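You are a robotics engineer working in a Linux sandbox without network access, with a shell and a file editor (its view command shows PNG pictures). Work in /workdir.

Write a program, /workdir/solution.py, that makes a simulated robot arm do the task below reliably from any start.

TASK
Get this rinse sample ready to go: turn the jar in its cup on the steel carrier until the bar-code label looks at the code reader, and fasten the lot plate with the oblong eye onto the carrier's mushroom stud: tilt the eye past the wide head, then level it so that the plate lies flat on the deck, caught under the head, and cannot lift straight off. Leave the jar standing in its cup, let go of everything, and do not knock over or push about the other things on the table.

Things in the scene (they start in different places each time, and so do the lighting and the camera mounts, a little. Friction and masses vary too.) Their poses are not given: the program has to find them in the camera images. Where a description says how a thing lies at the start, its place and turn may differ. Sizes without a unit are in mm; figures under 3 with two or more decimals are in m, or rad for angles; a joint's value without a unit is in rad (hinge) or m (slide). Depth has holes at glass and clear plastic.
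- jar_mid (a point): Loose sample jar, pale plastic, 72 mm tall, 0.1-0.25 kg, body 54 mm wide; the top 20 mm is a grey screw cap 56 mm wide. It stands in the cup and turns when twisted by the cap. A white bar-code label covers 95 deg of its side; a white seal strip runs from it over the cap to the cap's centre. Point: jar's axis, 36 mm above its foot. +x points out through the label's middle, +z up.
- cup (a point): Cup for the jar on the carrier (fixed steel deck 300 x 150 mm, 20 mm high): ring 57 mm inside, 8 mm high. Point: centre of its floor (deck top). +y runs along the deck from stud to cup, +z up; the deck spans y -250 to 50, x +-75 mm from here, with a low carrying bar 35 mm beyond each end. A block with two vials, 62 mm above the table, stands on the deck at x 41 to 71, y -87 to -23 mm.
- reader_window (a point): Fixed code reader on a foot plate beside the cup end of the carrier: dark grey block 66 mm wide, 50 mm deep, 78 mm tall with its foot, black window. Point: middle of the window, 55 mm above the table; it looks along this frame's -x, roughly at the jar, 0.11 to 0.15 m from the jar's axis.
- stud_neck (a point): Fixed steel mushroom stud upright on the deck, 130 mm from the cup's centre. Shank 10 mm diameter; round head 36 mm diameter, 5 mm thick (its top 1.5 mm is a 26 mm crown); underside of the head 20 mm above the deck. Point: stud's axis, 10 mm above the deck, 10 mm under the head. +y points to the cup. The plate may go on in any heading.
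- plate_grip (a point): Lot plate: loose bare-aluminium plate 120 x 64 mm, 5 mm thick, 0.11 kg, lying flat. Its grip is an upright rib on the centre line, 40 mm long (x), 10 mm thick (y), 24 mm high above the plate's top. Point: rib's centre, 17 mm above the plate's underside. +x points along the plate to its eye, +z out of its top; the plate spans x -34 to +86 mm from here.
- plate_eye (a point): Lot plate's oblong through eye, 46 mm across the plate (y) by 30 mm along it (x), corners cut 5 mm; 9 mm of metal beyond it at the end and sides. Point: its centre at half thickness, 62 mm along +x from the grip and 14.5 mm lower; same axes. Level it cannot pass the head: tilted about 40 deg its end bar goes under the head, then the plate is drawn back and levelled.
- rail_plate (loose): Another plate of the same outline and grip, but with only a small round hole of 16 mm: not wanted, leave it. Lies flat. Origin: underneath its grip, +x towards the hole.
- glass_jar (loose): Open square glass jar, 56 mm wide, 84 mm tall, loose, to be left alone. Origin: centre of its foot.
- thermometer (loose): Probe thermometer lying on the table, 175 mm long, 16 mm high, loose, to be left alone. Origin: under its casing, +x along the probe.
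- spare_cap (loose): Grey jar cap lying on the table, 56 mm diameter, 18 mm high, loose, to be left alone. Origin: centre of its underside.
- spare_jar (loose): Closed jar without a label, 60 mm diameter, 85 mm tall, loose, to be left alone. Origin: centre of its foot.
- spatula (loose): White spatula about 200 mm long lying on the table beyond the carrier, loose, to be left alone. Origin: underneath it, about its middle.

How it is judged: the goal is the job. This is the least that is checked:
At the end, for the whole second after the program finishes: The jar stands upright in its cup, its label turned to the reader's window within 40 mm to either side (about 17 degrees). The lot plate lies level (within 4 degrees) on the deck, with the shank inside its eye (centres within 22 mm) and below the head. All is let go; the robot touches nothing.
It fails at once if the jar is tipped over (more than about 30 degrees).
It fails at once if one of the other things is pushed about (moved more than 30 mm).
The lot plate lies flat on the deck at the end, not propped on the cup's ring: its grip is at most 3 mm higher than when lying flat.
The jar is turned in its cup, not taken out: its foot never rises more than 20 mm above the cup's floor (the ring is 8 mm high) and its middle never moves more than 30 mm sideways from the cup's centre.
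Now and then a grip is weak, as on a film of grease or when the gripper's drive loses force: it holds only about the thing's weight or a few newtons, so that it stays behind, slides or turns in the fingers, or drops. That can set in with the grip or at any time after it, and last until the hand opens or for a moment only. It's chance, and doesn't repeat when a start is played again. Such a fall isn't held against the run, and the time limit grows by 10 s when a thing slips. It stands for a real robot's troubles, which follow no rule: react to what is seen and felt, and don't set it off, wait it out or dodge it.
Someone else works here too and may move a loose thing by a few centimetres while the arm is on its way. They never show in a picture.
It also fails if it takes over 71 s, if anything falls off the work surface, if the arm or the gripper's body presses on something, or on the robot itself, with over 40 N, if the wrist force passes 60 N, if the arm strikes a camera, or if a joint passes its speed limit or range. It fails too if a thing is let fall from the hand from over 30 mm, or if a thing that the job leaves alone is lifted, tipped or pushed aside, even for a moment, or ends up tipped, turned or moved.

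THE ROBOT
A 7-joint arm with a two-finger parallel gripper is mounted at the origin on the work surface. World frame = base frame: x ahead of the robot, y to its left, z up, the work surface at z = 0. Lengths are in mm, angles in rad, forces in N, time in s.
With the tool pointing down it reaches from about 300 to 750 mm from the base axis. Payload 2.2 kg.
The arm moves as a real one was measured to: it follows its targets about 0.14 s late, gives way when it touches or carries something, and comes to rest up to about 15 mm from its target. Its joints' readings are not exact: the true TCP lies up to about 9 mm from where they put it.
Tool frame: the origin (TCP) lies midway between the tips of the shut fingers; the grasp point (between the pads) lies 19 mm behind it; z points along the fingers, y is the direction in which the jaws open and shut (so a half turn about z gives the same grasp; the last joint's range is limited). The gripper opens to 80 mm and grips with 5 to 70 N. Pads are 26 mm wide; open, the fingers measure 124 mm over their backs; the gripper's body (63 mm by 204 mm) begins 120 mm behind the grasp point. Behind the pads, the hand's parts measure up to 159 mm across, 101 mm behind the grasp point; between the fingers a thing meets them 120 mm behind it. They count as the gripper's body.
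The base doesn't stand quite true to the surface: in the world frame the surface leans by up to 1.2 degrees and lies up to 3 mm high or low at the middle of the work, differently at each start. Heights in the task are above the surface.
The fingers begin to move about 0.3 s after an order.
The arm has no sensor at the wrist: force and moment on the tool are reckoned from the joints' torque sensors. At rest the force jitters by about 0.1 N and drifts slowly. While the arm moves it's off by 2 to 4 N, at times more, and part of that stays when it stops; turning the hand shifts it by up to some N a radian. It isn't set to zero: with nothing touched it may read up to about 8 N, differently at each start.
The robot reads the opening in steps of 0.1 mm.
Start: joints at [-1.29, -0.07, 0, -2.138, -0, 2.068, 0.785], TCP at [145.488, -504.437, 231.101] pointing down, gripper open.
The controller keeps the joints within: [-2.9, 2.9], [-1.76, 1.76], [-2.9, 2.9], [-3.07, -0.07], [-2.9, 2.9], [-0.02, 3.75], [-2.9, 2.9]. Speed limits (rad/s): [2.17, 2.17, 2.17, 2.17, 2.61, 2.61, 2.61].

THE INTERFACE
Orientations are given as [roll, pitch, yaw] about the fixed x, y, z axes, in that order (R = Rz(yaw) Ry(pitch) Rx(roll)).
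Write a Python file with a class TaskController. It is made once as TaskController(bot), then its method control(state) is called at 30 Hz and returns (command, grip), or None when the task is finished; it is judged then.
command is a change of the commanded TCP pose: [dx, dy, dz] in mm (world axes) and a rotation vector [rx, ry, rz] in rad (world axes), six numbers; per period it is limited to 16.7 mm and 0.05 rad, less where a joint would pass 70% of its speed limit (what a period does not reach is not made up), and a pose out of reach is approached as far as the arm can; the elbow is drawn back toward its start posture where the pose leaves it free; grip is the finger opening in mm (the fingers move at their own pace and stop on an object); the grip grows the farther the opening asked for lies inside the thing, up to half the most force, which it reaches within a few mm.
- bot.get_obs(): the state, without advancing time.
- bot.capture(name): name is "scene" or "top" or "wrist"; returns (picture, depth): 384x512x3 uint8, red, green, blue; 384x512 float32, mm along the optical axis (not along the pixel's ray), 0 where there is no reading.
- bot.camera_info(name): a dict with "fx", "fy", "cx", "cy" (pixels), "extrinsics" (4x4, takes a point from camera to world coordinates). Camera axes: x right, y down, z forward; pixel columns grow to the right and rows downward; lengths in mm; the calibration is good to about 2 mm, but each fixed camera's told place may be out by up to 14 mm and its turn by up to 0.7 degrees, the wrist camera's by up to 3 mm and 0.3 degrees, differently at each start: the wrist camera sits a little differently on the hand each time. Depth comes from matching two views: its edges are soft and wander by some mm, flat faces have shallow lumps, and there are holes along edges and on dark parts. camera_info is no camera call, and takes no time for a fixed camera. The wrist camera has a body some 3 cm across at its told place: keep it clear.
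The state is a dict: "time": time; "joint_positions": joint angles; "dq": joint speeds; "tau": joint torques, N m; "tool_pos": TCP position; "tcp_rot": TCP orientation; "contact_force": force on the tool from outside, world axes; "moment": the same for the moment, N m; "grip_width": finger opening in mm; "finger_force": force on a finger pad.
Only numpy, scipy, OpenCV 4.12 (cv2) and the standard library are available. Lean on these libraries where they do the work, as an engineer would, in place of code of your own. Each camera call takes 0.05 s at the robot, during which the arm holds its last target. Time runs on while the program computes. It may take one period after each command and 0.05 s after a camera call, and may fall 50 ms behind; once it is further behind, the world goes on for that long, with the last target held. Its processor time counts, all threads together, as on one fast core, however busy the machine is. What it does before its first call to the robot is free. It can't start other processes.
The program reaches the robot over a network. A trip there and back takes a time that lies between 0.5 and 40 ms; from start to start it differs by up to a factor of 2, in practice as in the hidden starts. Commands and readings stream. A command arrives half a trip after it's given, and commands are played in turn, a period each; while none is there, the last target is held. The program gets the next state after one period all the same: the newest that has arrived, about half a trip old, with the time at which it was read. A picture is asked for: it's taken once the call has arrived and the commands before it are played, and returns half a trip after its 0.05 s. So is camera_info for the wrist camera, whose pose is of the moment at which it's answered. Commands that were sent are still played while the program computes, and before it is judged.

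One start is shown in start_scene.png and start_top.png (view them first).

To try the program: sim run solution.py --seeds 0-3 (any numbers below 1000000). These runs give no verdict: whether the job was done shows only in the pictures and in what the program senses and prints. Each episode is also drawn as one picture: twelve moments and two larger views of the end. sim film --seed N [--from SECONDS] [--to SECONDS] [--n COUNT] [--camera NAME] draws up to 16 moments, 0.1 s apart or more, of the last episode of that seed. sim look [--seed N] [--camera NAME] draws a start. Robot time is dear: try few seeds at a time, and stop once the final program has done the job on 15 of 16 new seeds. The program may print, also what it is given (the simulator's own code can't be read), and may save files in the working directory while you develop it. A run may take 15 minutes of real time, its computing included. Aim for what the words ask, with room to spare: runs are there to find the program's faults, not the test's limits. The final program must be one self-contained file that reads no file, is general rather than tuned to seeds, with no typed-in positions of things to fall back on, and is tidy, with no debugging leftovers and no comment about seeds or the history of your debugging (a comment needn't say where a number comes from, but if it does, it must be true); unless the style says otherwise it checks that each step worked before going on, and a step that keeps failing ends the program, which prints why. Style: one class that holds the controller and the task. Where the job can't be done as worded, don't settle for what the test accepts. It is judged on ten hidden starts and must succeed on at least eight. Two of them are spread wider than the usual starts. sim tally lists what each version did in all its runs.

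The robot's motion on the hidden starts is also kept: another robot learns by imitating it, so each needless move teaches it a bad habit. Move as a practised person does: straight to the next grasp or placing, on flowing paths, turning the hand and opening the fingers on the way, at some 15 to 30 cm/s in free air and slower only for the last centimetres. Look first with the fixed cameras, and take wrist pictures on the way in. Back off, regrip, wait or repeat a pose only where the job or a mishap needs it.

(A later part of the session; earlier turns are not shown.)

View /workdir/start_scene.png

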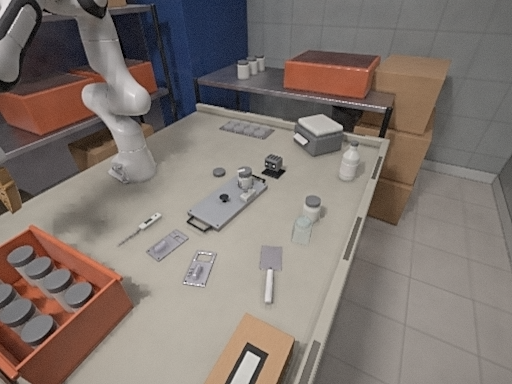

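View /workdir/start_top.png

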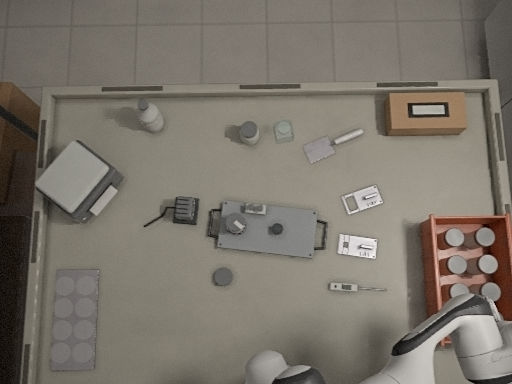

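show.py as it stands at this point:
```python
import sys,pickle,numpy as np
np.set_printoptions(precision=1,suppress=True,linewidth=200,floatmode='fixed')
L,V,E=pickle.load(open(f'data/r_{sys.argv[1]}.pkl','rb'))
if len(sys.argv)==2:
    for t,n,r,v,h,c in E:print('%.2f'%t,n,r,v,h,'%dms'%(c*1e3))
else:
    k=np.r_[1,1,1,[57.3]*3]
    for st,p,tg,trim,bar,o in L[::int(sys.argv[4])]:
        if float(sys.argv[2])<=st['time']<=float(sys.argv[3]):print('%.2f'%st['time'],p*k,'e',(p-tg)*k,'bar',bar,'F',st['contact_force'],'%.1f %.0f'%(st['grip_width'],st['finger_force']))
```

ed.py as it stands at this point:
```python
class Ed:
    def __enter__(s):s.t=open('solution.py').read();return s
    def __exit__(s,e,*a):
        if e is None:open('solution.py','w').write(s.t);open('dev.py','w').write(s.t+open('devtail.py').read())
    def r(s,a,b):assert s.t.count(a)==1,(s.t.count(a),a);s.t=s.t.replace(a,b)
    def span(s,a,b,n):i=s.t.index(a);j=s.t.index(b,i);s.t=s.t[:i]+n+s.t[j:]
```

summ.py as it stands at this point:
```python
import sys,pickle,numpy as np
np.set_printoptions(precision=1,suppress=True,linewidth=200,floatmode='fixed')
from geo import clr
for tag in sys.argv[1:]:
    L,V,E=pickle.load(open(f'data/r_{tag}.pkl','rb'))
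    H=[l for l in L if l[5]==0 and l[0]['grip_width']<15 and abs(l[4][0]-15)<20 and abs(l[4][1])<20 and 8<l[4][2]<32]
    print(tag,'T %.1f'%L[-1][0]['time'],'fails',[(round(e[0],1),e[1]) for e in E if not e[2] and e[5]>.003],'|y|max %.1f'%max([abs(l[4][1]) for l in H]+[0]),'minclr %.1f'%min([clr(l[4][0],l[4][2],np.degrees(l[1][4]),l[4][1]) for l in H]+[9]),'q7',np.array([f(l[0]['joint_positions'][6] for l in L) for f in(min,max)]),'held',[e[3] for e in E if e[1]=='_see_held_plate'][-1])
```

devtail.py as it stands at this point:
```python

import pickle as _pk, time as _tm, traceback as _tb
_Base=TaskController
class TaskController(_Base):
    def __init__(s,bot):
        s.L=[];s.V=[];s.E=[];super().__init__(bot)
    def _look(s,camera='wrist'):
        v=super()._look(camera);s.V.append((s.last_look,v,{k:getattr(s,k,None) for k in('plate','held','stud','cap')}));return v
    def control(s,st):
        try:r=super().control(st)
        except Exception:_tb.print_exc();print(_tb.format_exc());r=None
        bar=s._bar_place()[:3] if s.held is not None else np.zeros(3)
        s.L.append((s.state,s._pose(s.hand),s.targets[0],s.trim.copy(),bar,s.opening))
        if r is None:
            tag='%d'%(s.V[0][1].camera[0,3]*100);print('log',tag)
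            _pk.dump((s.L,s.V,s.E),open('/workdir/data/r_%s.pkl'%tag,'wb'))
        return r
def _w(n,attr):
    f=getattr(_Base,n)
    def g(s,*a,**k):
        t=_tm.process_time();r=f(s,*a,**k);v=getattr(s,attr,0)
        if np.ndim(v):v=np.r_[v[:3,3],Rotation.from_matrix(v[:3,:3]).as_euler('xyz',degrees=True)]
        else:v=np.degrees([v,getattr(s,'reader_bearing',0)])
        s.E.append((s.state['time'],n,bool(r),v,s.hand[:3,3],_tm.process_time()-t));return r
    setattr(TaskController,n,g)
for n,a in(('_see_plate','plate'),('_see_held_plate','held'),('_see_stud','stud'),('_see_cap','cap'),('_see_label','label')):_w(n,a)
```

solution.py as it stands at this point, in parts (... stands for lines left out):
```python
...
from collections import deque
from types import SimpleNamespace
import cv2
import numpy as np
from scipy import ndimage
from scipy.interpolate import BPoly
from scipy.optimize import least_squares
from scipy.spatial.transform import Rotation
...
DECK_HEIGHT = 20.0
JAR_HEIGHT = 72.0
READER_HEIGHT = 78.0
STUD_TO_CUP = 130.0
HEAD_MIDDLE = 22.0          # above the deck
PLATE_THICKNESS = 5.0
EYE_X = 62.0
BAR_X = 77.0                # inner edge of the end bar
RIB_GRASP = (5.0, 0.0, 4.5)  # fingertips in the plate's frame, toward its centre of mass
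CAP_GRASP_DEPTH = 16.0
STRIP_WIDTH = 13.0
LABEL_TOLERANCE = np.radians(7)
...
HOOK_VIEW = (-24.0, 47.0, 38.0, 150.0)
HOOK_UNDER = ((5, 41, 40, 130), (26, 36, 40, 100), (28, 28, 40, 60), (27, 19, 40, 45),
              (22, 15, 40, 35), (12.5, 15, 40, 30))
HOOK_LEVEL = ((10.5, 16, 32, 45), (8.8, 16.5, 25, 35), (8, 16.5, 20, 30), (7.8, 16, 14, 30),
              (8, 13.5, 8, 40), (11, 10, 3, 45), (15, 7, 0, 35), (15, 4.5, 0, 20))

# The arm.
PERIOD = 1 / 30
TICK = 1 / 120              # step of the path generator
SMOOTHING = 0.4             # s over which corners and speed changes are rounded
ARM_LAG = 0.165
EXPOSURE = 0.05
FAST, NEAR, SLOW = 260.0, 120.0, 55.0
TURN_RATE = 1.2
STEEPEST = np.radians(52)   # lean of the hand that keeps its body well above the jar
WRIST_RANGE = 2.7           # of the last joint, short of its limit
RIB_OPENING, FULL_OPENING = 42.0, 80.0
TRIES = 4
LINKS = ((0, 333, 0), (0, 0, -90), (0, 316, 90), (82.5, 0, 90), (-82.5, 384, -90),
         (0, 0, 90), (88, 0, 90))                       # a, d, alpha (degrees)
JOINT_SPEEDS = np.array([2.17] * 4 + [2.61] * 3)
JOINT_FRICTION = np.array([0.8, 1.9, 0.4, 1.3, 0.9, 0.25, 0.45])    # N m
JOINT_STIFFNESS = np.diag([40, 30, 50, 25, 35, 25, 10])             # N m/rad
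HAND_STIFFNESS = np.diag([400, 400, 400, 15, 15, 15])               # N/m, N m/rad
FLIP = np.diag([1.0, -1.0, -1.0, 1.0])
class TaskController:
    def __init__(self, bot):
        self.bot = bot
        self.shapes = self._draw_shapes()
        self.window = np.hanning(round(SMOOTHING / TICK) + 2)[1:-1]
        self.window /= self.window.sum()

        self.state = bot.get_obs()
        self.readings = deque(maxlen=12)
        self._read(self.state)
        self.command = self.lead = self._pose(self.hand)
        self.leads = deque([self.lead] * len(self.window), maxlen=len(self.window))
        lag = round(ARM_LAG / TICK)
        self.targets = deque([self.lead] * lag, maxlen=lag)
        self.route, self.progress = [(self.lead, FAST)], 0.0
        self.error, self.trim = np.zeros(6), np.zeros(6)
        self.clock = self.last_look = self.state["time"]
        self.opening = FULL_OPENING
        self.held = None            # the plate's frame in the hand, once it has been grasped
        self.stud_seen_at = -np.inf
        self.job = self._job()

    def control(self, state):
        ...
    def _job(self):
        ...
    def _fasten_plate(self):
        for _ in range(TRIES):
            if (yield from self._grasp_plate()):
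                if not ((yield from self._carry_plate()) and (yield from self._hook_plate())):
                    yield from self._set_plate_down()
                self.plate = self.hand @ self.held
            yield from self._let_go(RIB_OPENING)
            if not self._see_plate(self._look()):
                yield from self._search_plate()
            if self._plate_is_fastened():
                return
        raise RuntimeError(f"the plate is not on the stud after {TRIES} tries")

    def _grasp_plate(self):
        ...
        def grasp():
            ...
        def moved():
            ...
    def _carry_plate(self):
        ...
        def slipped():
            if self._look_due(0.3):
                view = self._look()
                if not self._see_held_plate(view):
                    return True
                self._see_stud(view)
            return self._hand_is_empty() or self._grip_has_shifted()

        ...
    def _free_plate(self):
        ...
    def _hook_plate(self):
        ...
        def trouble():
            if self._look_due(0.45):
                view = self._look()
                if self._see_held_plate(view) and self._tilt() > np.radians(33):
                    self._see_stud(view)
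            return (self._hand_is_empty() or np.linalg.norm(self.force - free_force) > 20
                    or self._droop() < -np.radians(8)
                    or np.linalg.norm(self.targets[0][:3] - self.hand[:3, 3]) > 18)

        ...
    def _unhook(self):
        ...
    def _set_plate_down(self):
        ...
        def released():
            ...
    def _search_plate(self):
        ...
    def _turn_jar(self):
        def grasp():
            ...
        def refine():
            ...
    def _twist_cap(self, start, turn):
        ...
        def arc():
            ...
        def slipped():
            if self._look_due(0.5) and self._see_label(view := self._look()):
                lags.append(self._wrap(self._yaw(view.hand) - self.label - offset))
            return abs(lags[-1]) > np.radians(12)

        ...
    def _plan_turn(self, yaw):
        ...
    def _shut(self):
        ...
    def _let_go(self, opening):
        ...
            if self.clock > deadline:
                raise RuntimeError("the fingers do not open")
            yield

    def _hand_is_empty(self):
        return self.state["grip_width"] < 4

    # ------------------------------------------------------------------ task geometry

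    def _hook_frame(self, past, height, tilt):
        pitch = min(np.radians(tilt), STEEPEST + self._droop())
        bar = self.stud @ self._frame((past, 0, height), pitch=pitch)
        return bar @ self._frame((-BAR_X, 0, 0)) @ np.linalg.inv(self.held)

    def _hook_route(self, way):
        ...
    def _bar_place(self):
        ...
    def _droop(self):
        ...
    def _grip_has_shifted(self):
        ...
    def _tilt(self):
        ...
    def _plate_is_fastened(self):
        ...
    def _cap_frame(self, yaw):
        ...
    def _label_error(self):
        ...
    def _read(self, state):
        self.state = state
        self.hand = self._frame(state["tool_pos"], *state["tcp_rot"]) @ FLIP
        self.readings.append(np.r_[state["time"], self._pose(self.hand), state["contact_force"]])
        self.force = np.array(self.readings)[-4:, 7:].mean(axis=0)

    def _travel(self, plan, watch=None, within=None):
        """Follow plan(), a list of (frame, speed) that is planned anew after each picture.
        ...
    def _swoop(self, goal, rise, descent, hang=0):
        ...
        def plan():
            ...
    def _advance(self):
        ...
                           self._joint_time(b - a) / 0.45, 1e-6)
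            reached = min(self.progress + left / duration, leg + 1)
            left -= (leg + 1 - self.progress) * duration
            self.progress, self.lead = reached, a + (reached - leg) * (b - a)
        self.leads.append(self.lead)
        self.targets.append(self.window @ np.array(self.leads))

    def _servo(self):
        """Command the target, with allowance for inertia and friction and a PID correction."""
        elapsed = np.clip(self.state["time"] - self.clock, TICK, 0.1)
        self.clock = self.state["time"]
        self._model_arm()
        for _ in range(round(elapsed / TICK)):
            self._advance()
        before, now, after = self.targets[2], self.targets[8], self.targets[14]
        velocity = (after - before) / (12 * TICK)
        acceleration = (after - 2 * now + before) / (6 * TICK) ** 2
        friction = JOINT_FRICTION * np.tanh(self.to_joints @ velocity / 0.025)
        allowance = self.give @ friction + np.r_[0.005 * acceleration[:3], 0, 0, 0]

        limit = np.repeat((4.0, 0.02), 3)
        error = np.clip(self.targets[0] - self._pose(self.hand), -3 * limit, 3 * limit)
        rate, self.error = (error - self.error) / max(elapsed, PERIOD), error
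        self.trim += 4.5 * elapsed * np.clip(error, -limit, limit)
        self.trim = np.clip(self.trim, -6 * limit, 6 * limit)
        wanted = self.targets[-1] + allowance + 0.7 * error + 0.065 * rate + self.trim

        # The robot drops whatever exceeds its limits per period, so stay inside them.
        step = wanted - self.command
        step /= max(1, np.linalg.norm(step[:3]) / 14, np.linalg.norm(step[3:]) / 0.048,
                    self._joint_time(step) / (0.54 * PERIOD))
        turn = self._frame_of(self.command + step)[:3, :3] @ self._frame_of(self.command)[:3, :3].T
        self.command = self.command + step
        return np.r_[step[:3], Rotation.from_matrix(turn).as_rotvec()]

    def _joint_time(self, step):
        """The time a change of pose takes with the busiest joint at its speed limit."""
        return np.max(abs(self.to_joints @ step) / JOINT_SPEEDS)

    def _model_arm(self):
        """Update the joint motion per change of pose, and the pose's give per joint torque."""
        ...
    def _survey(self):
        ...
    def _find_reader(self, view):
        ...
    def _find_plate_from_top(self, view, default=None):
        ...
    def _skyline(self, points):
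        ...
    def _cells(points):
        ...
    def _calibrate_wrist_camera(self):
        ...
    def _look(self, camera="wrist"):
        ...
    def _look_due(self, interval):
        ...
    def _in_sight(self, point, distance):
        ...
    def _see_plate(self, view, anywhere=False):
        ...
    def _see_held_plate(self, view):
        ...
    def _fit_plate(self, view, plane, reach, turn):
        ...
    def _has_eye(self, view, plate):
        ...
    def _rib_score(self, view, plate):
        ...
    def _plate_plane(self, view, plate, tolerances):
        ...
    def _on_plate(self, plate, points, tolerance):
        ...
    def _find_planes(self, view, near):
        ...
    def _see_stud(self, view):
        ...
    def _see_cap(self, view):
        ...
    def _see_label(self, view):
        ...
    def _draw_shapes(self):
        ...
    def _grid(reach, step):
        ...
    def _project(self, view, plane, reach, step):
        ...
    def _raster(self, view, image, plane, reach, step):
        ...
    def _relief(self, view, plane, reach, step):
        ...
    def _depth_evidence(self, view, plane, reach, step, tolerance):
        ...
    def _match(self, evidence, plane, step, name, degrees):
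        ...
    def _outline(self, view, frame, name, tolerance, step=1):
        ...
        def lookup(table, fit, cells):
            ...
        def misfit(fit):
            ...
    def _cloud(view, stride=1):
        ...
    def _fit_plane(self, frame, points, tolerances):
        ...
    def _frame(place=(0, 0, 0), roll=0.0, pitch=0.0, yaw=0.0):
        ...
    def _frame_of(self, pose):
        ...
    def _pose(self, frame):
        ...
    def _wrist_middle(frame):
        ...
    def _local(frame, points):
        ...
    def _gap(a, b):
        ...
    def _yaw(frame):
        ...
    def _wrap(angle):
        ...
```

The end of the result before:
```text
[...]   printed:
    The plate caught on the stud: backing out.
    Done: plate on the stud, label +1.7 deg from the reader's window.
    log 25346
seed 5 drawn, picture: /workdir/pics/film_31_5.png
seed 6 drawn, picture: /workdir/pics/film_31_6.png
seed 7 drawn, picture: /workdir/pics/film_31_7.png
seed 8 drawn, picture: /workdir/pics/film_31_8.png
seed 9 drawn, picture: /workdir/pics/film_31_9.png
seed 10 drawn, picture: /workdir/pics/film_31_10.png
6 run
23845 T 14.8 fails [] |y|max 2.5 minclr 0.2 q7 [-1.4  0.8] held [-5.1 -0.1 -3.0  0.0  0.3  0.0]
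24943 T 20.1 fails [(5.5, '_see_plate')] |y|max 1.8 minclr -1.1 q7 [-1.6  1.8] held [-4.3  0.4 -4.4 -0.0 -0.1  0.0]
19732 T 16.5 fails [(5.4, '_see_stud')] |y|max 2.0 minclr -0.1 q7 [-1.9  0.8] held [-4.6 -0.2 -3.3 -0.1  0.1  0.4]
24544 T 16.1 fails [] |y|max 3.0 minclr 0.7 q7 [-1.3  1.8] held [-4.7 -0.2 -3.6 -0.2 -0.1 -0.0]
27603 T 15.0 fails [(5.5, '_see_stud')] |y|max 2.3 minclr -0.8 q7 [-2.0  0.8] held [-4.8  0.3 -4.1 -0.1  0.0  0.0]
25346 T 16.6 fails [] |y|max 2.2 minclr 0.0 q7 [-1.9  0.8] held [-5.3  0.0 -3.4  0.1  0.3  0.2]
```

```bash
cd /workdir; python3 show.py 24943 | head -24; python3 show.py 24943 3.3 7 4; for t in 19732 25346; do python3 show.py $t | grep stud | head -9; python3 show.py $t 5.3 7.3 4; done
```

```text
0.05 _see_label True [-140.0    0.0] [ 145.5 -504.4  231.3] 31ms
2.13 _see_plate True [ 567.0 -371.5   10.9    0.9    0.3  100.6] [ 417.3 -414.1  174.9] 63ms
2.52 _see_plate True [ 568.1 -371.3   11.3    1.0    0.4  100.9] [ 478.2 -394.3  149.7] 61ms
2.90 _see_plate True [ 568.9 -371.1   11.7    0.7    0.4  101.0] [ 541.1 -374.8  104.6] 54ms
3.25 _see_plate True [ 569.1 -370.5   12.0    0.8    0.5  100.9] [ 570.3 -366.5   49.8] 63ms
3.63 _see_plate True [ 569.2 -370.1   12.0    0.7    0.5  101.1] [ 569.5 -367.8   28.4] 55ms
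4.56 _see_held_plate True [-5.9  0.4 -3.2  0.0  0.1 -0.0] [ 568.1 -364.6   15.3] 30ms
4.94 _see_held_plate True [ -6.0   0.2 -16.4   0.3   0.1   0.3] [ 570.3 -362.9   34.0] 92ms
4.94 _see_stud False [653.9 -60.8  24.9   0.6   0.3  86.0] [ 570.3 -362.9   34.0] 0ms
5.51 _see_plate False [ 572.6 -364.5   26.9    0.8    1.0  101.5] [ 576.5 -335.3   66.9] 51ms
6.49 _see_plate True [ 570.4 -371.7   11.6    0.9    0.4  101.1] [ 579.6 -406.5  157.2] 304ms
6.85 _see_plate True [ 570.5 -372.2   11.8    1.0    0.5  101.2] [ 584.8 -409.6  154.3] 86ms
7.22 _see_plate True [ 570.5 -370.8   11.7    1.0    0.5  101.1] [ 576.9 -382.4  104.5] 81ms
7.59 _see_plate True [ 571.0 -370.3   11.5    0.8    0.5  101.2] [ 565.0 -363.2   31.7] 67ms
8.68 _see_held_plate True [-4.1  0.5 -4.4 -0.0 -0.1 -0.2] [ 570.3 -365.8   16.4] 31ms
9.06 _see_held_plate True [-4.2  0.2 -4.4 -0.0  0.1  0.1] [ 570.5 -363.9   27.7] 35ms
9.06 _see_stud False [653.9 -60.8  24.9   0.6   0.3  86.0] [ 570.5 -363.9   27.7] 0ms
9.41 _see_held_plate True [-4.2  0.3 -4.4  0.0 -0.1  0.1] [ 594.9 -309.9   85.2] 38ms
9.41 _see_stud False [653.9 -60.8  24.9   0.6   0.3  86.0] [ 594.9 -309.9   85.2] 0ms
9.79 _see_held_plate True [-4.2  0.3 -4.4 -0.0 -0.1  0.1] [ 613.2 -233.5  112.1] 38ms
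9.79 _see_stud False [653.9 -60.8  24.9   0.6   0.3  86.0] [ 613.2 -233.5  112.1] 0ms
10.18 _see_held_plate True [-4.1  0.3 -4.4  0.1 -0.2  0.1] [ 637.9 -165.0  126.2] 34ms
10.18 _see_stud True [657.1 -61.5  26.0   0.5   0.3  86.0] [ 637.9 -165.0  126.2] 12ms
10.70 _see_held_plate True [-3.9  0.1 -4.3  0.0 -0.0  0.2] [ 657.7 -106.5  118.8] 33ms
3.38 [ 570.4 -367.6   40.8    0.7    0.3  101.7] e [ 2.3 -1.7 -2.0 -0.0 -0.1  0.7] bar [0.0 0.0 0.0] F [-5.3 -8.6  0.6] 42.0 0
3.52 [ 570.2 -368.2   34.2    1.0    0.7  101.7] e [ 2.0 -2.5 -0.9  0.2  0.2  0.7] bar [0.0 0.0 0.0] F [-4.2 -7.7  0.3] 42.0 0
3.70 [ 569.1 -367.5   25.5    1.2    0.9  101.5] e [ 0.8 -2.1  0.2  0.4  0.5  0.7] bar [0.0 0.0 0.0] F [-5.9 -6.7 -0.2] 42.0 0
3.83 [ 568.5 -367.0   19.5    1.0    0.8  101.2] e [ 0.2 -1.5  0.6  0.2  0.3  0.3] bar [0.0 0.0 0.0] F [-5.0 -8.8 -0.7] 42.0 0
3.97 [ 567.5 -365.4   16.0    0.8    0.5  100.9] e [-0.8 -0.2 -0.6  0.1 -0.0 -0.1] bar [0.0 0.0 0.0] F [-4.5 -5.5 -1.7] 42.0 0
4.10 [ 567.7 -364.5   15.5    0.7    0.3  100.8] e [-0.6  0.6 -1.0  0.0 -0.2 -0.3] bar [0.0 0.0 0.0] F [-4.4 -6.7  0.1] 38.6 0
4.23 [ 568.0 -364.1   15.0    0.7    0.3  100.8] e [-0.3  1.0 -1.5  0.0 -0.2 -0.3] bar [0.0 0.0 0.0] F [-3.9 -7.4  0.0] 26.3 0
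4.37 [ 568.1 -364.2   15.1    0.7    0.4  100.9] e [-0.2  0.9 -1.4  0.0 -0.1 -0.2] bar [0.0 0.0 0.0] F [-4.2 -7.4 -0.3] 13.0 0
4.56 [ 568.1 -364.6   15.3    0.8    0.4  101.0] e [-0.2  0.5 -1.1  0.0 -0.1 -0.1] bar [-240.5   82.8  -15.4] F [-4.3 -8.3 -1.0] 7.8 35
4.69 [ 568.3 -364.9   16.0    0.7    0.5  101.0] e [ 0.0  0.3 -0.5  0.0 -0.0 -0.1] bar [-240.7   82.6  -14.8] F [-5.4 -8.4 -1.9] 9.7 3
4.83 [ 569.7 -365.2   22.5    0.4    0.5  101.1] e [ 1.3 -0.1  2.1 -0.3 -0.0 -0.0] bar [-241.0   81.4   -8.3] F [-5.6 -6.1 -2.2] 9.6 3
5.06 [ 572.6 -356.1   46.7    0.5    1.1  101.1] e [-0.3 -3.6 -3.8 -0.2 -0.2  0.9] bar [-232.3   79.6    2.0] F [-4.7 -8.3 -0.1] 0.5 0
5.19 [ 578.9 -341.7   63.0    0.7    2.7   99.0] e [-0.0 -6.2 -3.5 -0.1 -0.1  0.2] bar [-217.4   71.8   16.5] F [-5.0 -8.3  1.4] 0.5 0
5.33 [ 583.3 -326.2   72.2    0.7    3.4   99.2] e [3.9 7.8 6.3 0.0 0.2 0.6] bar [-202.0   68.8   25.0] F [-5.8 -4.4  3.0] 0.5 0
5.51 [ 576.5 -335.3   66.9    1.0    3.3   98.4] e [-2.2  0.5  3.1  0.4  0.3 -0.3] bar [-211.3   74.1   19.8] F [-5.9 -6.9  1.2] 14.5 0
5.64 [ 576.2 -336.5   66.5    1.0    3.3   98.2] e [-2.5 -0.7  2.7  0.3  0.3 -0.5] bar [-212.5   74.0   19.3] F [-3.8 -7.9 -0.3] 27.8 0
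5.78 [ 577.4 -335.5   68.2    0.7    3.1   98.4] e [-1.3  0.2  1.0  0.0  0.1 -0.3] bar [-211.3   73.0   21.3] F [-6.5 -6.6 -1.2] 39.9 0
5.91 [ 578.3 -334.9   77.6    0.5    2.9   98.6] e [-0.5  0.2 -1.7 -0.1 -0.1 -0.1] bar [-210.7   72.5   30.9] F [-5.5 -6.8 -1.0] 41.9 0
6.04 [ 579.9 -337.8   94.8    0.4    2.6   99.1] e [ 1.0  0.7  0.4 -0.2 -0.3  0.2] bar [-213.6   71.4   48.6] F [-4.6 -4.9 -0.2] 42.0 0
6.17 [ 580.2 -352.4  114.5    0.4    2.0   99.7] e [ 0.6  4.0  1.1 -0.0 -0.1  0.2] bar [-228.3   71.1   68.9] F [-4.8 -6.0 -1.9] 42.0 0
6.31 [ 578.9 -377.7  136.1    0.3    1.1  100.5] e [-1.7  4.1 -0.1  0.1  0.0  0.0] bar [-253.7   71.8   91.4] F [-4.6 -6.7 -0.6] 42.0 0
6.49 [ 579.6 -406.5  157.2   -0.2    0.2  101.2] e [-1.9 -0.3 -0.6 -0.2  0.1 -0.1] bar [-282.4   70.2  113.5] F [-5.6 -7.9 -0.1] 42.0 0
6.85 [ 584.8 -409.6  154.3   -0.1   -0.2  101.7] e [ 3.9 -3.7 -1.2 -0.2 -0.3  0.2] bar [-285.1   65.3  111.2] F [-4.5 -7.3 -0.1] 42.0 0
5.03 _see_stud False [520.3  27.3  24.5  -0.9  -1.0  80.0] [ 508.8 -349.8   22.9] 0ms
5.39 _see_stud False [520.3  27.3  24.5  -0.9  -1.0  80.0] [ 513.3 -289.2   72.7] 3ms
5.78 _see_stud False [520.3  27.3  24.5  -0.9  -1.0  80.0] [ 503.3 -220.9   94.6] 0ms
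6.16 _see_stud False [520.3  27.3  24.5  -0.9  -1.0  80.0] [ 500.2 -157.7  108.6] 0ms
6.51 _see_stud False [520.3  27.3  24.5  -0.9  -1.0  80.0] [502.6 -98.4 123.7] 0ms
6.66 _see_stud True [521.4  24.8  23.9  -0.8  -0.7  80.0] [506.3 -65.3 121.3] 11ms
7.38 _see_stud True [522.0  25.2  24.1  -0.8  -0.7  80.0] [507.1 -49.1 120.3] 10ms
7.90 _see_stud True [522.1  25.3  24.3  -0.8  -0.8  80.0] [510.6 -21.1 112.4] 11ms
8.42 _see_stud True [522.5  25.7  24.4  -0.8  -0.8  80.0] [516.9  -3.2  93.4] 8ms
5.42 [ 512.6 -280.5   76.3   -0.7    5.4  102.2] e [ 4.1  0.9  1.8  0.3 -0.1  0.9] bar [-237.1  -19.0   45.5] F [-4.2 -2.1 -1.6] 7.9 35
5.56 [ 506.3 -256.3   86.0   -0.6    7.9   99.0] e [-1.7 -4.6  0.6  0.5 -0.8  1.7] bar [-213.2  -12.6   51.8] F [-6.8 -3.7 -0.8] 7.9 35
5.69 [ 502.1 -236.8   91.4   -0.6   11.0   95.2] e [ -5.5 -12.0  -1.9   0.5  -0.8   1.4] bar [-194.1   -9.9   53.1] F [-5.4 -3.4 -0.8] 7.9 35
5.88 [ 505.2 -201.4   98.0   -1.5   14.3   91.3] e [-1.9 -8.5 -3.1 -0.3 -1.5  1.5] bar [-158.5  -11.7   54.8] F [-4.5 -1.8 -0.7] 7.9 35
6.01 [ 503.4 -182.5  103.3   -1.2   17.0   88.6] e [ -3.3 -10.7  -2.0  -0.0  -1.5   1.2] bar [-140.7  -10.0   56.6] F [-5.1 -3.8  0.3] 7.9 35
6.19 [ 499.8 -151.3  109.5   -1.1   21.3   84.8] e [-6.4 -7.2 -0.4  0.1 -1.1  0.4] bar [-112.1   -5.6   57.2] F [-6.5 -0.9 -1.3] 7.9 35
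6.33 [ 498.7 -131.3  115.3   -1.3   24.4   82.6] e [-7.1 -7.9  2.6  0.1 -0.9  0.2] bar [-94.0  -3.7  59.1] F [-6.3 -1.8 -0.5] 7.9 35
6.51 [502.6 -98.4 123.7  -1.7  30.3  78.9] e [-2.6 -6.0  8.1 -0.1  0.3 -1.0] bar [-64.7  -6.1  60.7] F [-5.2 -3.5 -0.0] 7.9 35
6.69 [506.1 -58.6 120.3  -1.7  36.1  77.2] e [ 1.5  6.3  3.2 -0.0  1.5 -1.5] bar [-27.4  -2.5  51.0] F [-5.1  0.5 -2.2] 7.9 35
6.83 [509.3 -36.1 113.5  -1.7  38.1  77.7] e [ 4.5 17.7 -3.9 -0.2  1.6 -1.0] bar [-6.5 -1.0 42.0] F [-4.4  0.2 -0.8] 7.9 35
6.96 [510.0 -28.8 113.6  -1.4  38.9  77.9] e [ 3.9 17.6 -3.1 -0.1  1.6 -0.9] bar [ 0.2 -0.2 41.2] F [-6.1 -3.5 -1.1] 7.9 35
7.09 [511.6 -27.7 115.2  -1.7  39.2  77.9] e [ 3.2  9.8 -0.2 -0.3  1.1 -0.8] bar [ 1.3 -1.6 42.6] F [-5.0 -0.1 -1.3] 7.9 35
7.22 [511.7 -36.4 115.1  -1.4  38.8  78.5] e [ 4.1  8.3 -1.1 -0.0  1.0 -0.2] bar [-6.9 -2.6 42.9] F [-4.9 -0.8 -0.4] 7.9 35
5.20 _see_stud False [582.4  13.3  27.2   1.2  -0.8  77.6] [ 525.2 -402.2   20.8] 0ms
5.59 _see_stud False [582.4  13.3  27.2   1.2  -0.8  77.6] [ 537.4 -339.4   74.4] 0ms
5.97 _see_stud False [582.4  13.3  27.2   1.2  -0.8  77.6] [ 539.1 -262.2   96.9] 0ms
6.33 _see_stud False [582.4  13.3  27.2   1.2  -0.8  77.6] [ 544.2 -197.4  110.7] 0ms
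6.71 _see_stud False [582.4  13.3  27.2   1.2  -0.8  77.6] [ 555.9 -123.4  125.1] 0ms
6.89 _see_stud True [592.7  -0.8  23.2   0.5  -0.1  77.6] [565.8 -77.9 121.6] 11ms
7.54 _see_stud True [592.6  -0.7  23.4   0.5  -0.1  77.6] [578.6 -72.1 118.7] 15ms
8.07 _see_stud True [592.9   0.2  23.4   0.4  -0.1  77.6] [582.0 -45.8 112.1] 12ms
8.58 _see_stud True [593.2   0.2  23.6   0.4  -0.1  77.5] [589.4 -28.0  92.7] 16ms
5.37 [ 528.2 -389.3   41.5    0.5    0.8  112.7] e [ 1.5 -1.5 -2.7 -0.3  0.1 -0.0] bar [-346.0    8.0   14.2] F [ 4.7 -0.9 -1.4] 7.7 30
5.50 [ 533.9 -362.2   62.4    0.9    2.3  109.4] e [ 3.7 -2.0 -0.3  0.2 -0.1  0.4] bar [-316.0    5.2   32.9] F [ 5.3 -0.2  1.2] 7.7 30
5.69 [ 537.6 -316.1   82.9    1.1    5.4  104.4] e [ 1.8 -0.6  1.2  0.2 -0.6  1.6] bar [-267.0    6.5   48.6] F [5.7 0.6 1.8] 7.7 30
5.83 [ 535.0 -294.5   89.8    1.5    8.2  100.2] e [-4.7 -9.9 -1.5  0.5 -0.9  1.6] bar [-244.7    8.8   51.7] F [ 3.6 -2.3 -0.6] 7.7 30
6.01 [ 541.1 -253.8   98.5    1.2   12.4   94.9] e [-3.5 -7.8 -2.3  0.1 -0.8  1.3] bar [-202.7    5.2   54.7] F [5.6 0.0 0.1] 7.7 30
6.14 [ 544.8 -227.3  104.1    0.9   14.7   92.1] e [-3.0 -6.8 -1.6 -0.2 -1.3  1.7] bar [-175.8    3.9   57.3] F [4.9 0.9 0.0] 7.7 30
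6.33 [ 544.2 -197.4  110.7    1.2   18.9   87.3] e [-7.5 -9.6 -0.1  0.2 -1.0  0.9] bar [-147.1    4.8   58.5] F [ 5.1 -1.1  1.7] 7.7 30
6.46 [ 544.8 -174.0  113.8    1.1   21.5   84.8] e [-9.8 -9.6 -0.0  0.1 -1.3  0.9] bar [-124.9    6.3   58.2] F [ 4.7 -2.9  1.7] 7.7 30
6.59 [ 548.0 -151.3  121.1    1.2   25.3   81.7] e [ -9.7 -11.4   4.8   0.0  -0.8  -0.2] bar [-103.8    4.3   61.1] F [ 4.4 -2.6  1.5] 7.7 30
6.78 [ 561.5 -105.1  124.1    1.2   31.1   78.6] e [-0.7  0.0  5.2 -0.2  0.2 -1.2] bar [-59.5  -2.4  57.4] F [4.6 0.2 1.4] 7.7 30
6.96 [569.3 -62.7 118.4   1.2  37.0  77.2] e [ 3.7 14.9 -1.5 -0.0  2.0 -1.3] bar [-10.0   9.9  48.9] F [ 4.1  1.5 -0.4] 7.7 30
7.09 [572.5 -47.5 114.8   1.0  38.6  77.0] e [ 5.2 19.1 -5.1 -0.1  1.8 -1.0] bar [ 4.2  9.9 43.7] F [ 3.7 -0.7  0.2] 7.7 30
7.22 [577.0 -47.1 116.9   0.4  39.2  76.9] e [ 4.9 14.2 -1.1 -0.4  1.4 -1.0] bar [ 5.0  5.4 45.2] F [5.0 1.3 2.0] 7.7 30
```

```bash
cd /workdir; sed -i 's/s.targets\[0\]/s.expected/' devtail.py; python3 - <<'E'
from ed import Ed
with Ed() as e:
    e.r('''        lag = round(ARM_LAG / TICK)
        self.targets = deque([self.lead] * lag, maxlen=lag)
''','''        self.targets = deque([self.lead] * LAG_TICKS, maxlen=LAG_TICKS)
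        self.sent = deque([self.lead] * (LAG_TICKS + 8), maxlen=LAG_TICKS + 8)
''')
    e.r('ARM_LAG = 0.165','LAG_TICKS = 20              # by which the arm follows its target')
    e.r('TICK = 1 / 120              # step of the path generator','TICKS_PER_PERIOD = 4\nTICK = PERIOD / TICKS_PER_PERIOD    # step of the path generator')
    e.r('self.command = self.lead = self._pose','self.command = self.expected = self.lead = self._pose')
    e.r('self.targets[0][:3] - self.hand[:3, 3]) > 18','self.expected[:3] - self.hand[:3, 3]) > 20')
    e.r('''        for _ in range(round(elapsed / TICK)):
            self._advance()
''','''        self._move_target(round(elapsed / TICK))
''')
    e.r('np.clip(self.targets[0] - self._pose','np.clip(self.expected - self._pose')
    e.r('''    def _servo(self):''','''    def _move_target(self, ticks):
        """Advance the target as far as one command allows, and work out where the arm should be."""
        last = self.targets[-1]
        for _ in range(ticks):
            self._advance()
            if self._step_load(self.targets[-1] - last) > 0.7:
                break
        self.sent.extend([last] * (ticks - TICKS_PER_PERIOD))
        self.sent.extend(np.linspace(last, self.targets[-1], min(ticks, TICKS_PER_PERIOD) + 1)[1:])
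        self.expected = np.mean(list(self.sent)[:17], axis=0)

    def _servo(self):''')
    e.r('''        step /= max(1, np.linalg.norm(step[:3]) / 14, np.linalg.norm(step[3:]) / 0.048,
                    self._joint_time(step) / (0.54 * PERIOD))
''','''        step /= max(1, self._step_load(step))
''')
    e.r('''    def _joint_time(self''','''    def _step_load(self, step):
        """A change of pose as a share of the most that is asked of the robot in one period."""
        return max(np.linalg.norm(step[:3]) / 16, np.linalg.norm(step[3:]) / 0.049,
                   self._joint_time(step) / (0.56 * PERIOD))

    def _joint_time(self''')
    e.r('return self._hand_is_empty() or self._grip_has_shifted()','return self._grip_is_weak() or self._grip_has_shifted()')
    e.r('return abs(lags[-1]) > np.radians(12)','return self._grip_is_weak() or abs(lags[-1]) > np.radians(12)')
    e.r('''    # ------------------------------------------------------------------ task geometry''','''    def _grip_is_weak(self):
        return self._hand_is_empty() or self.pad_force < 8

    # ------------------------------------------------------------------ task geometry''')
    e.r('''        self.readings.append(np.r_[state["time"], self._pose(self.hand), state["contact_force"]])
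        self.force = np.array(self.readings)[-4:, 7:].mean(axis=0)
''','''        self.readings.append(np.r_[state["time"], self._pose(self.hand),
                                   state["contact_force"], state["finger_force"]])
        recent = np.array(self.readings)[-4:]
        self.force, self.pad_force = recent[:, 7:10].mean(axis=0), recent[:, 10].max()
''')
    e.r('''            if not self._see_plate(self._look()):
''','''            view = self._look()
            if not (self._see_plate(view) or self._see_plate(view, anywhere=True)):
''')
E
sim run dev.py --seeds 7,10,11,12 | tee out.txt; python3 summ.py $(awk '/ log /{print $2}' out.txt); python3 show.py 25346 5 11 4
```

```text
seed 7: ran (17.93 s, 0.17 s of it while the program computed)
  peaks (forces smoothed over 0.04 s; joint_speed as a share of its limit): {'wrist_N': 3.08, 'joint_speed': 0.5}
  printed:
    Done: plate on the stud, label +0.9 deg from the reader's window.
    log 19732
seed 10: ran (20.47 s, 0.37 s of it while the program computed)
  peaks (forces smoothed over 0.04 s; joint_speed as a share of its limit): {'wrist_N': 3.43, 'joint_speed': 0.48}
  printed:
    The plate slipped in the fingers.
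    Done: plate on the stud, label -0.3 deg from the reader's window.
    log 25346
seed 11: ran (18.47 s, 0.13 s of it while the program computed)
  peaks (forces smoothed over 0.04 s; joint_speed as a share of its limit): {'wrist_N': 15.13, 'joint_speed': 0.51}
  printed:
    Done: plate on the stud, label -0.2 deg from the reader's window.
    log 22803
seed 12: ran (17.01 s, 0.21 s of it while the program computed)
  peaks (forces smoothed over 0.04 s; joint_speed as a share of its limit): {'wrist_N': 3.83, 'joint_speed': 0.48}
  printed:
    Done: plate on the stud, label -1.7 deg from the reader's window.
    log 21658
seed 7 drawn, picture: /workdir/pics/film_35_7.png
seed 10 drawn, picture: /workdir/pics/film_35_10.png
seed 11 drawn, picture: /workdir/pics/film_35_11.png
seed 12 drawn, picture: /workdir/pics/film_35_12.png
4 run
19732 T 16.6 fails [] |y|max 1.9 minclr 0.5 q7 [-1.8  0.8] held [-3.6  0.0 -5.2  0.0  0.2  0.2]
25346 T 19.2 fails [(5.9, '_see_plate')] |y|max 2.8 minclr -0.2 q7 [-2.0  0.8] held [-4.6  0.2 -4.1  0.1  0.1  0.2]
22803 T 17.2 fails [] |y|max 1.7 minclr 0.2 q7 [-1.8  1.4] held [-2.6 -0.1 -0.2 -0.4  0.4 -0.1]
21658 T 15.7 fails [(6.0, '_see_stud')] |y|max 3.6 minclr 0.3 q7 [-1.0  1.3] held [-5.5  0.1 -3.7  0.1  0.2  0.0]
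5.05 [ 525.5 -404.4    9.9    0.7   -0.0  114.9] e [ 0.7 -0.4 -0.7  0.0 -0.0 -0.0] bar [-363.0    9.4  -16.3] F [ 4.3  1.4 -0.3] 7.9 35
5.18 [ 525.5 -404.2   12.4    0.5    0.0  114.9] e [ 0.7 -0.1 -0.4 -0.1 -0.0  0.0] bar [-362.8    9.5  -13.8] F [ 4.6  2.1 -1.7] 9.3 8
5.32 [ 525.1 -401.2   23.4    0.3    0.1  114.7] e [ 0.1  1.0  0.1 -0.3  0.0 -0.0] bar [-359.7   10.5   -2.9] F [ 6.4  1.1 -0.7] 8.4 8
5.45 [ 527.6 -390.8   40.7    0.4    0.7  113.4] e [ 1.1 -0.2 -0.2 -0.2  0.2  0.2] bar [-347.8    9.4   13.4] F [5.4 1.0 1.8] 1.1 0
5.58 [ 528.0 -378.8   51.9    0.8    1.3  112.3] e [-0.0 -0.3  2.3  0.1  0.2  0.7] bar [-335.1   10.6   23.6] F [5.4 3.6 3.3] 0.5 0
5.72 [ 526.7 -379.0   47.2    0.8    1.0  112.3] e [-0.7  4.3  5.9  0.1  0.1  0.3] bar [-335.6   11.8   19.4] F [5.6 1.0 1.8] 0.5 0
5.85 [ 524.3 -386.4   36.7    0.9    0.6  112.8] e [-2.5  2.0  1.4  0.3 -0.1  0.1] bar [-343.8   12.8    9.4] F [ 6.4  1.1 -0.1] 9.7 0
6.30 [ 524.9 -389.8   33.0    0.8    0.7  112.7] e [-1.9 -0.7 -1.1  0.2  0.0 -0.1] bar [-347.1   11.3    5.6] F [5.4 2.3 1.4] 41.9 0
6.43 [ 527.3 -391.1   32.3    0.6    0.7  113.2] e [ 0.6 -0.5  1.6 -0.1  0.1  0.2] bar [-348.1    9.2    5.0] F [5.2 4.0 2.5] 42.0 0
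6.57 [ 527.4 -393.5   25.1    0.7    0.4  113.8] e [0.7 0.1 1.6 0.0 0.0 0.2] bar [-351.0    9.0   -1.7] F [6.8 1.4 2.5] 42.0 0
6.75 [ 527.2 -397.6   13.7    0.8    0.1  114.4] e [ 0.4 -0.4 -1.5  0.1 -0.0  0.1] bar [-355.6    8.8  -12.7] F [5.0 2.8 1.6] 42.0 0
6.88 [ 527.5 -398.7   10.3    0.8   -0.0  114.6] e [ 0.7  0.2 -1.2  0.1 -0.1 -0.0] bar [-356.8    8.4  -15.9] F [5.9 2.4 1.0] 42.0 0
7.02 [ 527.3 -399.1   10.2    0.7   -0.0  114.5] e [ 0.4  0.1 -0.5  0.0 -0.1 -0.2] bar [-357.2    8.4  -15.9] F [5.6 2.0 1.5] 40.9 0
7.15 [ 527.2 -399.3   10.3    0.7   -0.0  114.4] e [ 0.4 -0.2 -0.5 -0.0 -0.1 -0.3] bar [-357.4    8.4  -15.9] F [5.8 1.8 0.8] 29.6 0
7.28 [ 527.2 -399.5   10.3    0.7   -0.0  114.4] e [ 0.3 -0.3 -0.5 -0.0 -0.1 -0.3] bar [-357.5    8.3  -15.9] F [5.8 1.7 1.5] 16.4 0
7.42 [ 527.2 -399.6   10.3    0.7   -0.0  114.4] e [ 0.4 -0.4 -0.5 -0.0 -0.1 -0.3] bar [-357.6    8.3  -15.9] F [5.4 2.1 2.0] 7.5 35
7.60 [ 527.2 -399.6   10.3    0.7   -0.0  114.5] e [ 0.3 -0.5 -0.5 -0.1 -0.1 -0.2] bar [-357.4    8.6  -16.4] F [4.7 2.1 1.4] 7.5 35
7.73 [ 527.7 -400.1   12.6    0.5    0.1  114.6] e [ 0.9 -0.9 -0.5 -0.2  0.0 -0.1] bar [-357.7    8.1  -14.3] F [6.6 1.2 0.2] 7.5 35
7.92 [ 527.5 -394.7   28.4    0.5    0.2  114.4] e [ 0.2  0.2 -1.0 -0.2  0.0  0.3] bar [-352.3    9.4    1.3] F [5.0 1.7 0.2] 7.5 35
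8.05 [ 530.7 -381.2   45.5    0.6    0.9  112.4] e [ 1.7  0.2  0.5 -0.2  0.1 -0.0] bar [-336.8    7.4   17.3] F [ 5.2 -0.7  1.7] 7.5 35
8.18 [ 535.3 -356.3   62.7    1.0    2.5  108.9] e [ 3.0 -2.9 -1.3  0.1 -0.1  0.3] bar [-309.0    4.9   32.2] F [ 6.3 -0.1  1.3] 7.5 35
8.37 [ 540.1 -311.0   82.8    1.1    5.6  104.1] e [ 3.2  5.4  2.4  0.1 -0.1  0.6] bar [-260.8    5.0   47.7] F [6.1 4.1 1.8] 7.5 35
8.50 [ 537.7 -291.2   89.8    1.2    7.9  100.6] e [-1.9  2.5  1.8  0.1  0.0  0.3] bar [-240.6    7.5   51.5] F [ 3.7 -0.5  0.2] 7.5 35
8.68 [ 539.4 -264.3   95.6    1.2   10.8   96.4] e [-3.6  1.2 -0.4  0.1  0.0  0.0] bar [-212.8    6.5   53.5] F [ 4.1  1.0 -1.5] 7.5 35
8.82 [ 543.0 -246.0  100.2    1.0   12.8   93.9] e [-2.1  1.5 -0.1 -0.1  0.1 -0.1] bar [-193.9    3.8   55.3] F [ 6.3 -0.7 -0.5] 7.5 35
9.01 [ 547.1 -214.5  106.7    1.0   16.5   89.9] e [-2.1 -0.6 -0.3 -0.1 -0.2  0.1] bar [-162.3    1.7   57.0] F [6.6 0.8 0.9] 7.5 35
9.14 [ 549.8 -194.3  110.1    1.0   18.5   87.9] e [-1.1  5.4  0.7 -0.1  0.1 -0.2] bar [-142.5    1.0   57.8] F [ 4.9  0.9 -0.2] 7.5 35
9.32 [ 552.8 -172.5  115.2    1.2   22.1   84.6] e [-1.9 -4.1  1.3  0.0 -0.1 -0.1] bar [-121.7   -1.5   58.5] F [ 5.8 -1.2 -0.3] 7.5 35
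9.46 [ 557.9 -147.9  114.9    1.2   24.7   82.8] e [ 1.1  2.2 -1.1  0.0  0.1 -0.1] bar [-97.8  -3.5  55.0] F [ 5.7  0.1 -0.7] 7.5 35
9.59 [ 559.5 -127.1  116.4    1.3   27.8   81.1] e [-0.2 -1.1 -1.8  0.1 -0.2  0.1] bar [-79.0  -2.7  52.7] F [ 4.4 -1.4  0.1] 7.5 35
9.82 [564.9 -86.8 120.3   1.1  33.4  79.1] e [ 0.6  2.9 -0.1 -0.1  0.1 -0.0] bar [-31.1  11.0  53.7] F [3.4 1.3 0.9] 7.5 35
9.96 [566.4 -74.1 119.5   1.1  35.6  78.4] e [ 0.3  0.4 -1.2 -0.1 -0.0 -0.0] bar [-20.1  11.5  50.7] F [ 5.7 -1.9  2.5] 7.5 35
10.09 [570.9 -63.0 118.9   0.9  37.3  77.9] e [ 1.2  0.2 -0.8 -0.1 -0.2 -0.0] bar [-9.6  9.0 48.5] F [ 3.3 -0.8  0.9] 7.5 35
10.22 [577.3 -52.2 116.6   0.6  38.7  77.7] e [-0.1  1.2  0.4 -0.1 -0.2 -0.1] bar [ 1.1  4.8 44.8] F [ 5.1 -0.5  1.4] 7.5 35
10.41 [585.2 -37.8 110.1   0.4  39.9  77.6] e [ 0.1  0.2 -1.1 -0.1  0.1 -0.1] bar [15.2  0.2 36.8] F [ 3.5 -0.6  0.6] 7.5 35
10.54 [589.3 -29.6 104.9   0.3  40.0  77.6] e [ 2.0 -0.5 -1.2 -0.2  0.1 -0.1] bar [24.1 -2.0 31.6] F [5.1 0.2 0.7] 7.5 35
10.68 [589.8 -28.3 100.2   0.1  40.2  77.5] e [ 2.0 -2.2  0.6 -0.2  0.4 -0.0] bar [25.2 -2.4 26.7] F [ 3.9 -0.3  1.6] 7.5 35
10.86 [589.0 -30.8  93.2   0.0  40.2  77.6] e [ 1.6 -3.3  0.9 -0.2  0.4  0.1] bar [22.5 -2.1 19.4] F [ 4.3 -1.7  2.0] 7.5 35
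10.99 [587.9 -33.4  90.0   0.1  40.1  77.5] e [ 1.1 -3.2  0.5 -0.2  0.3  0.0] bar [19.9 -1.6 16.3] F [4.3 0.1 3.4] 7.5 35
```

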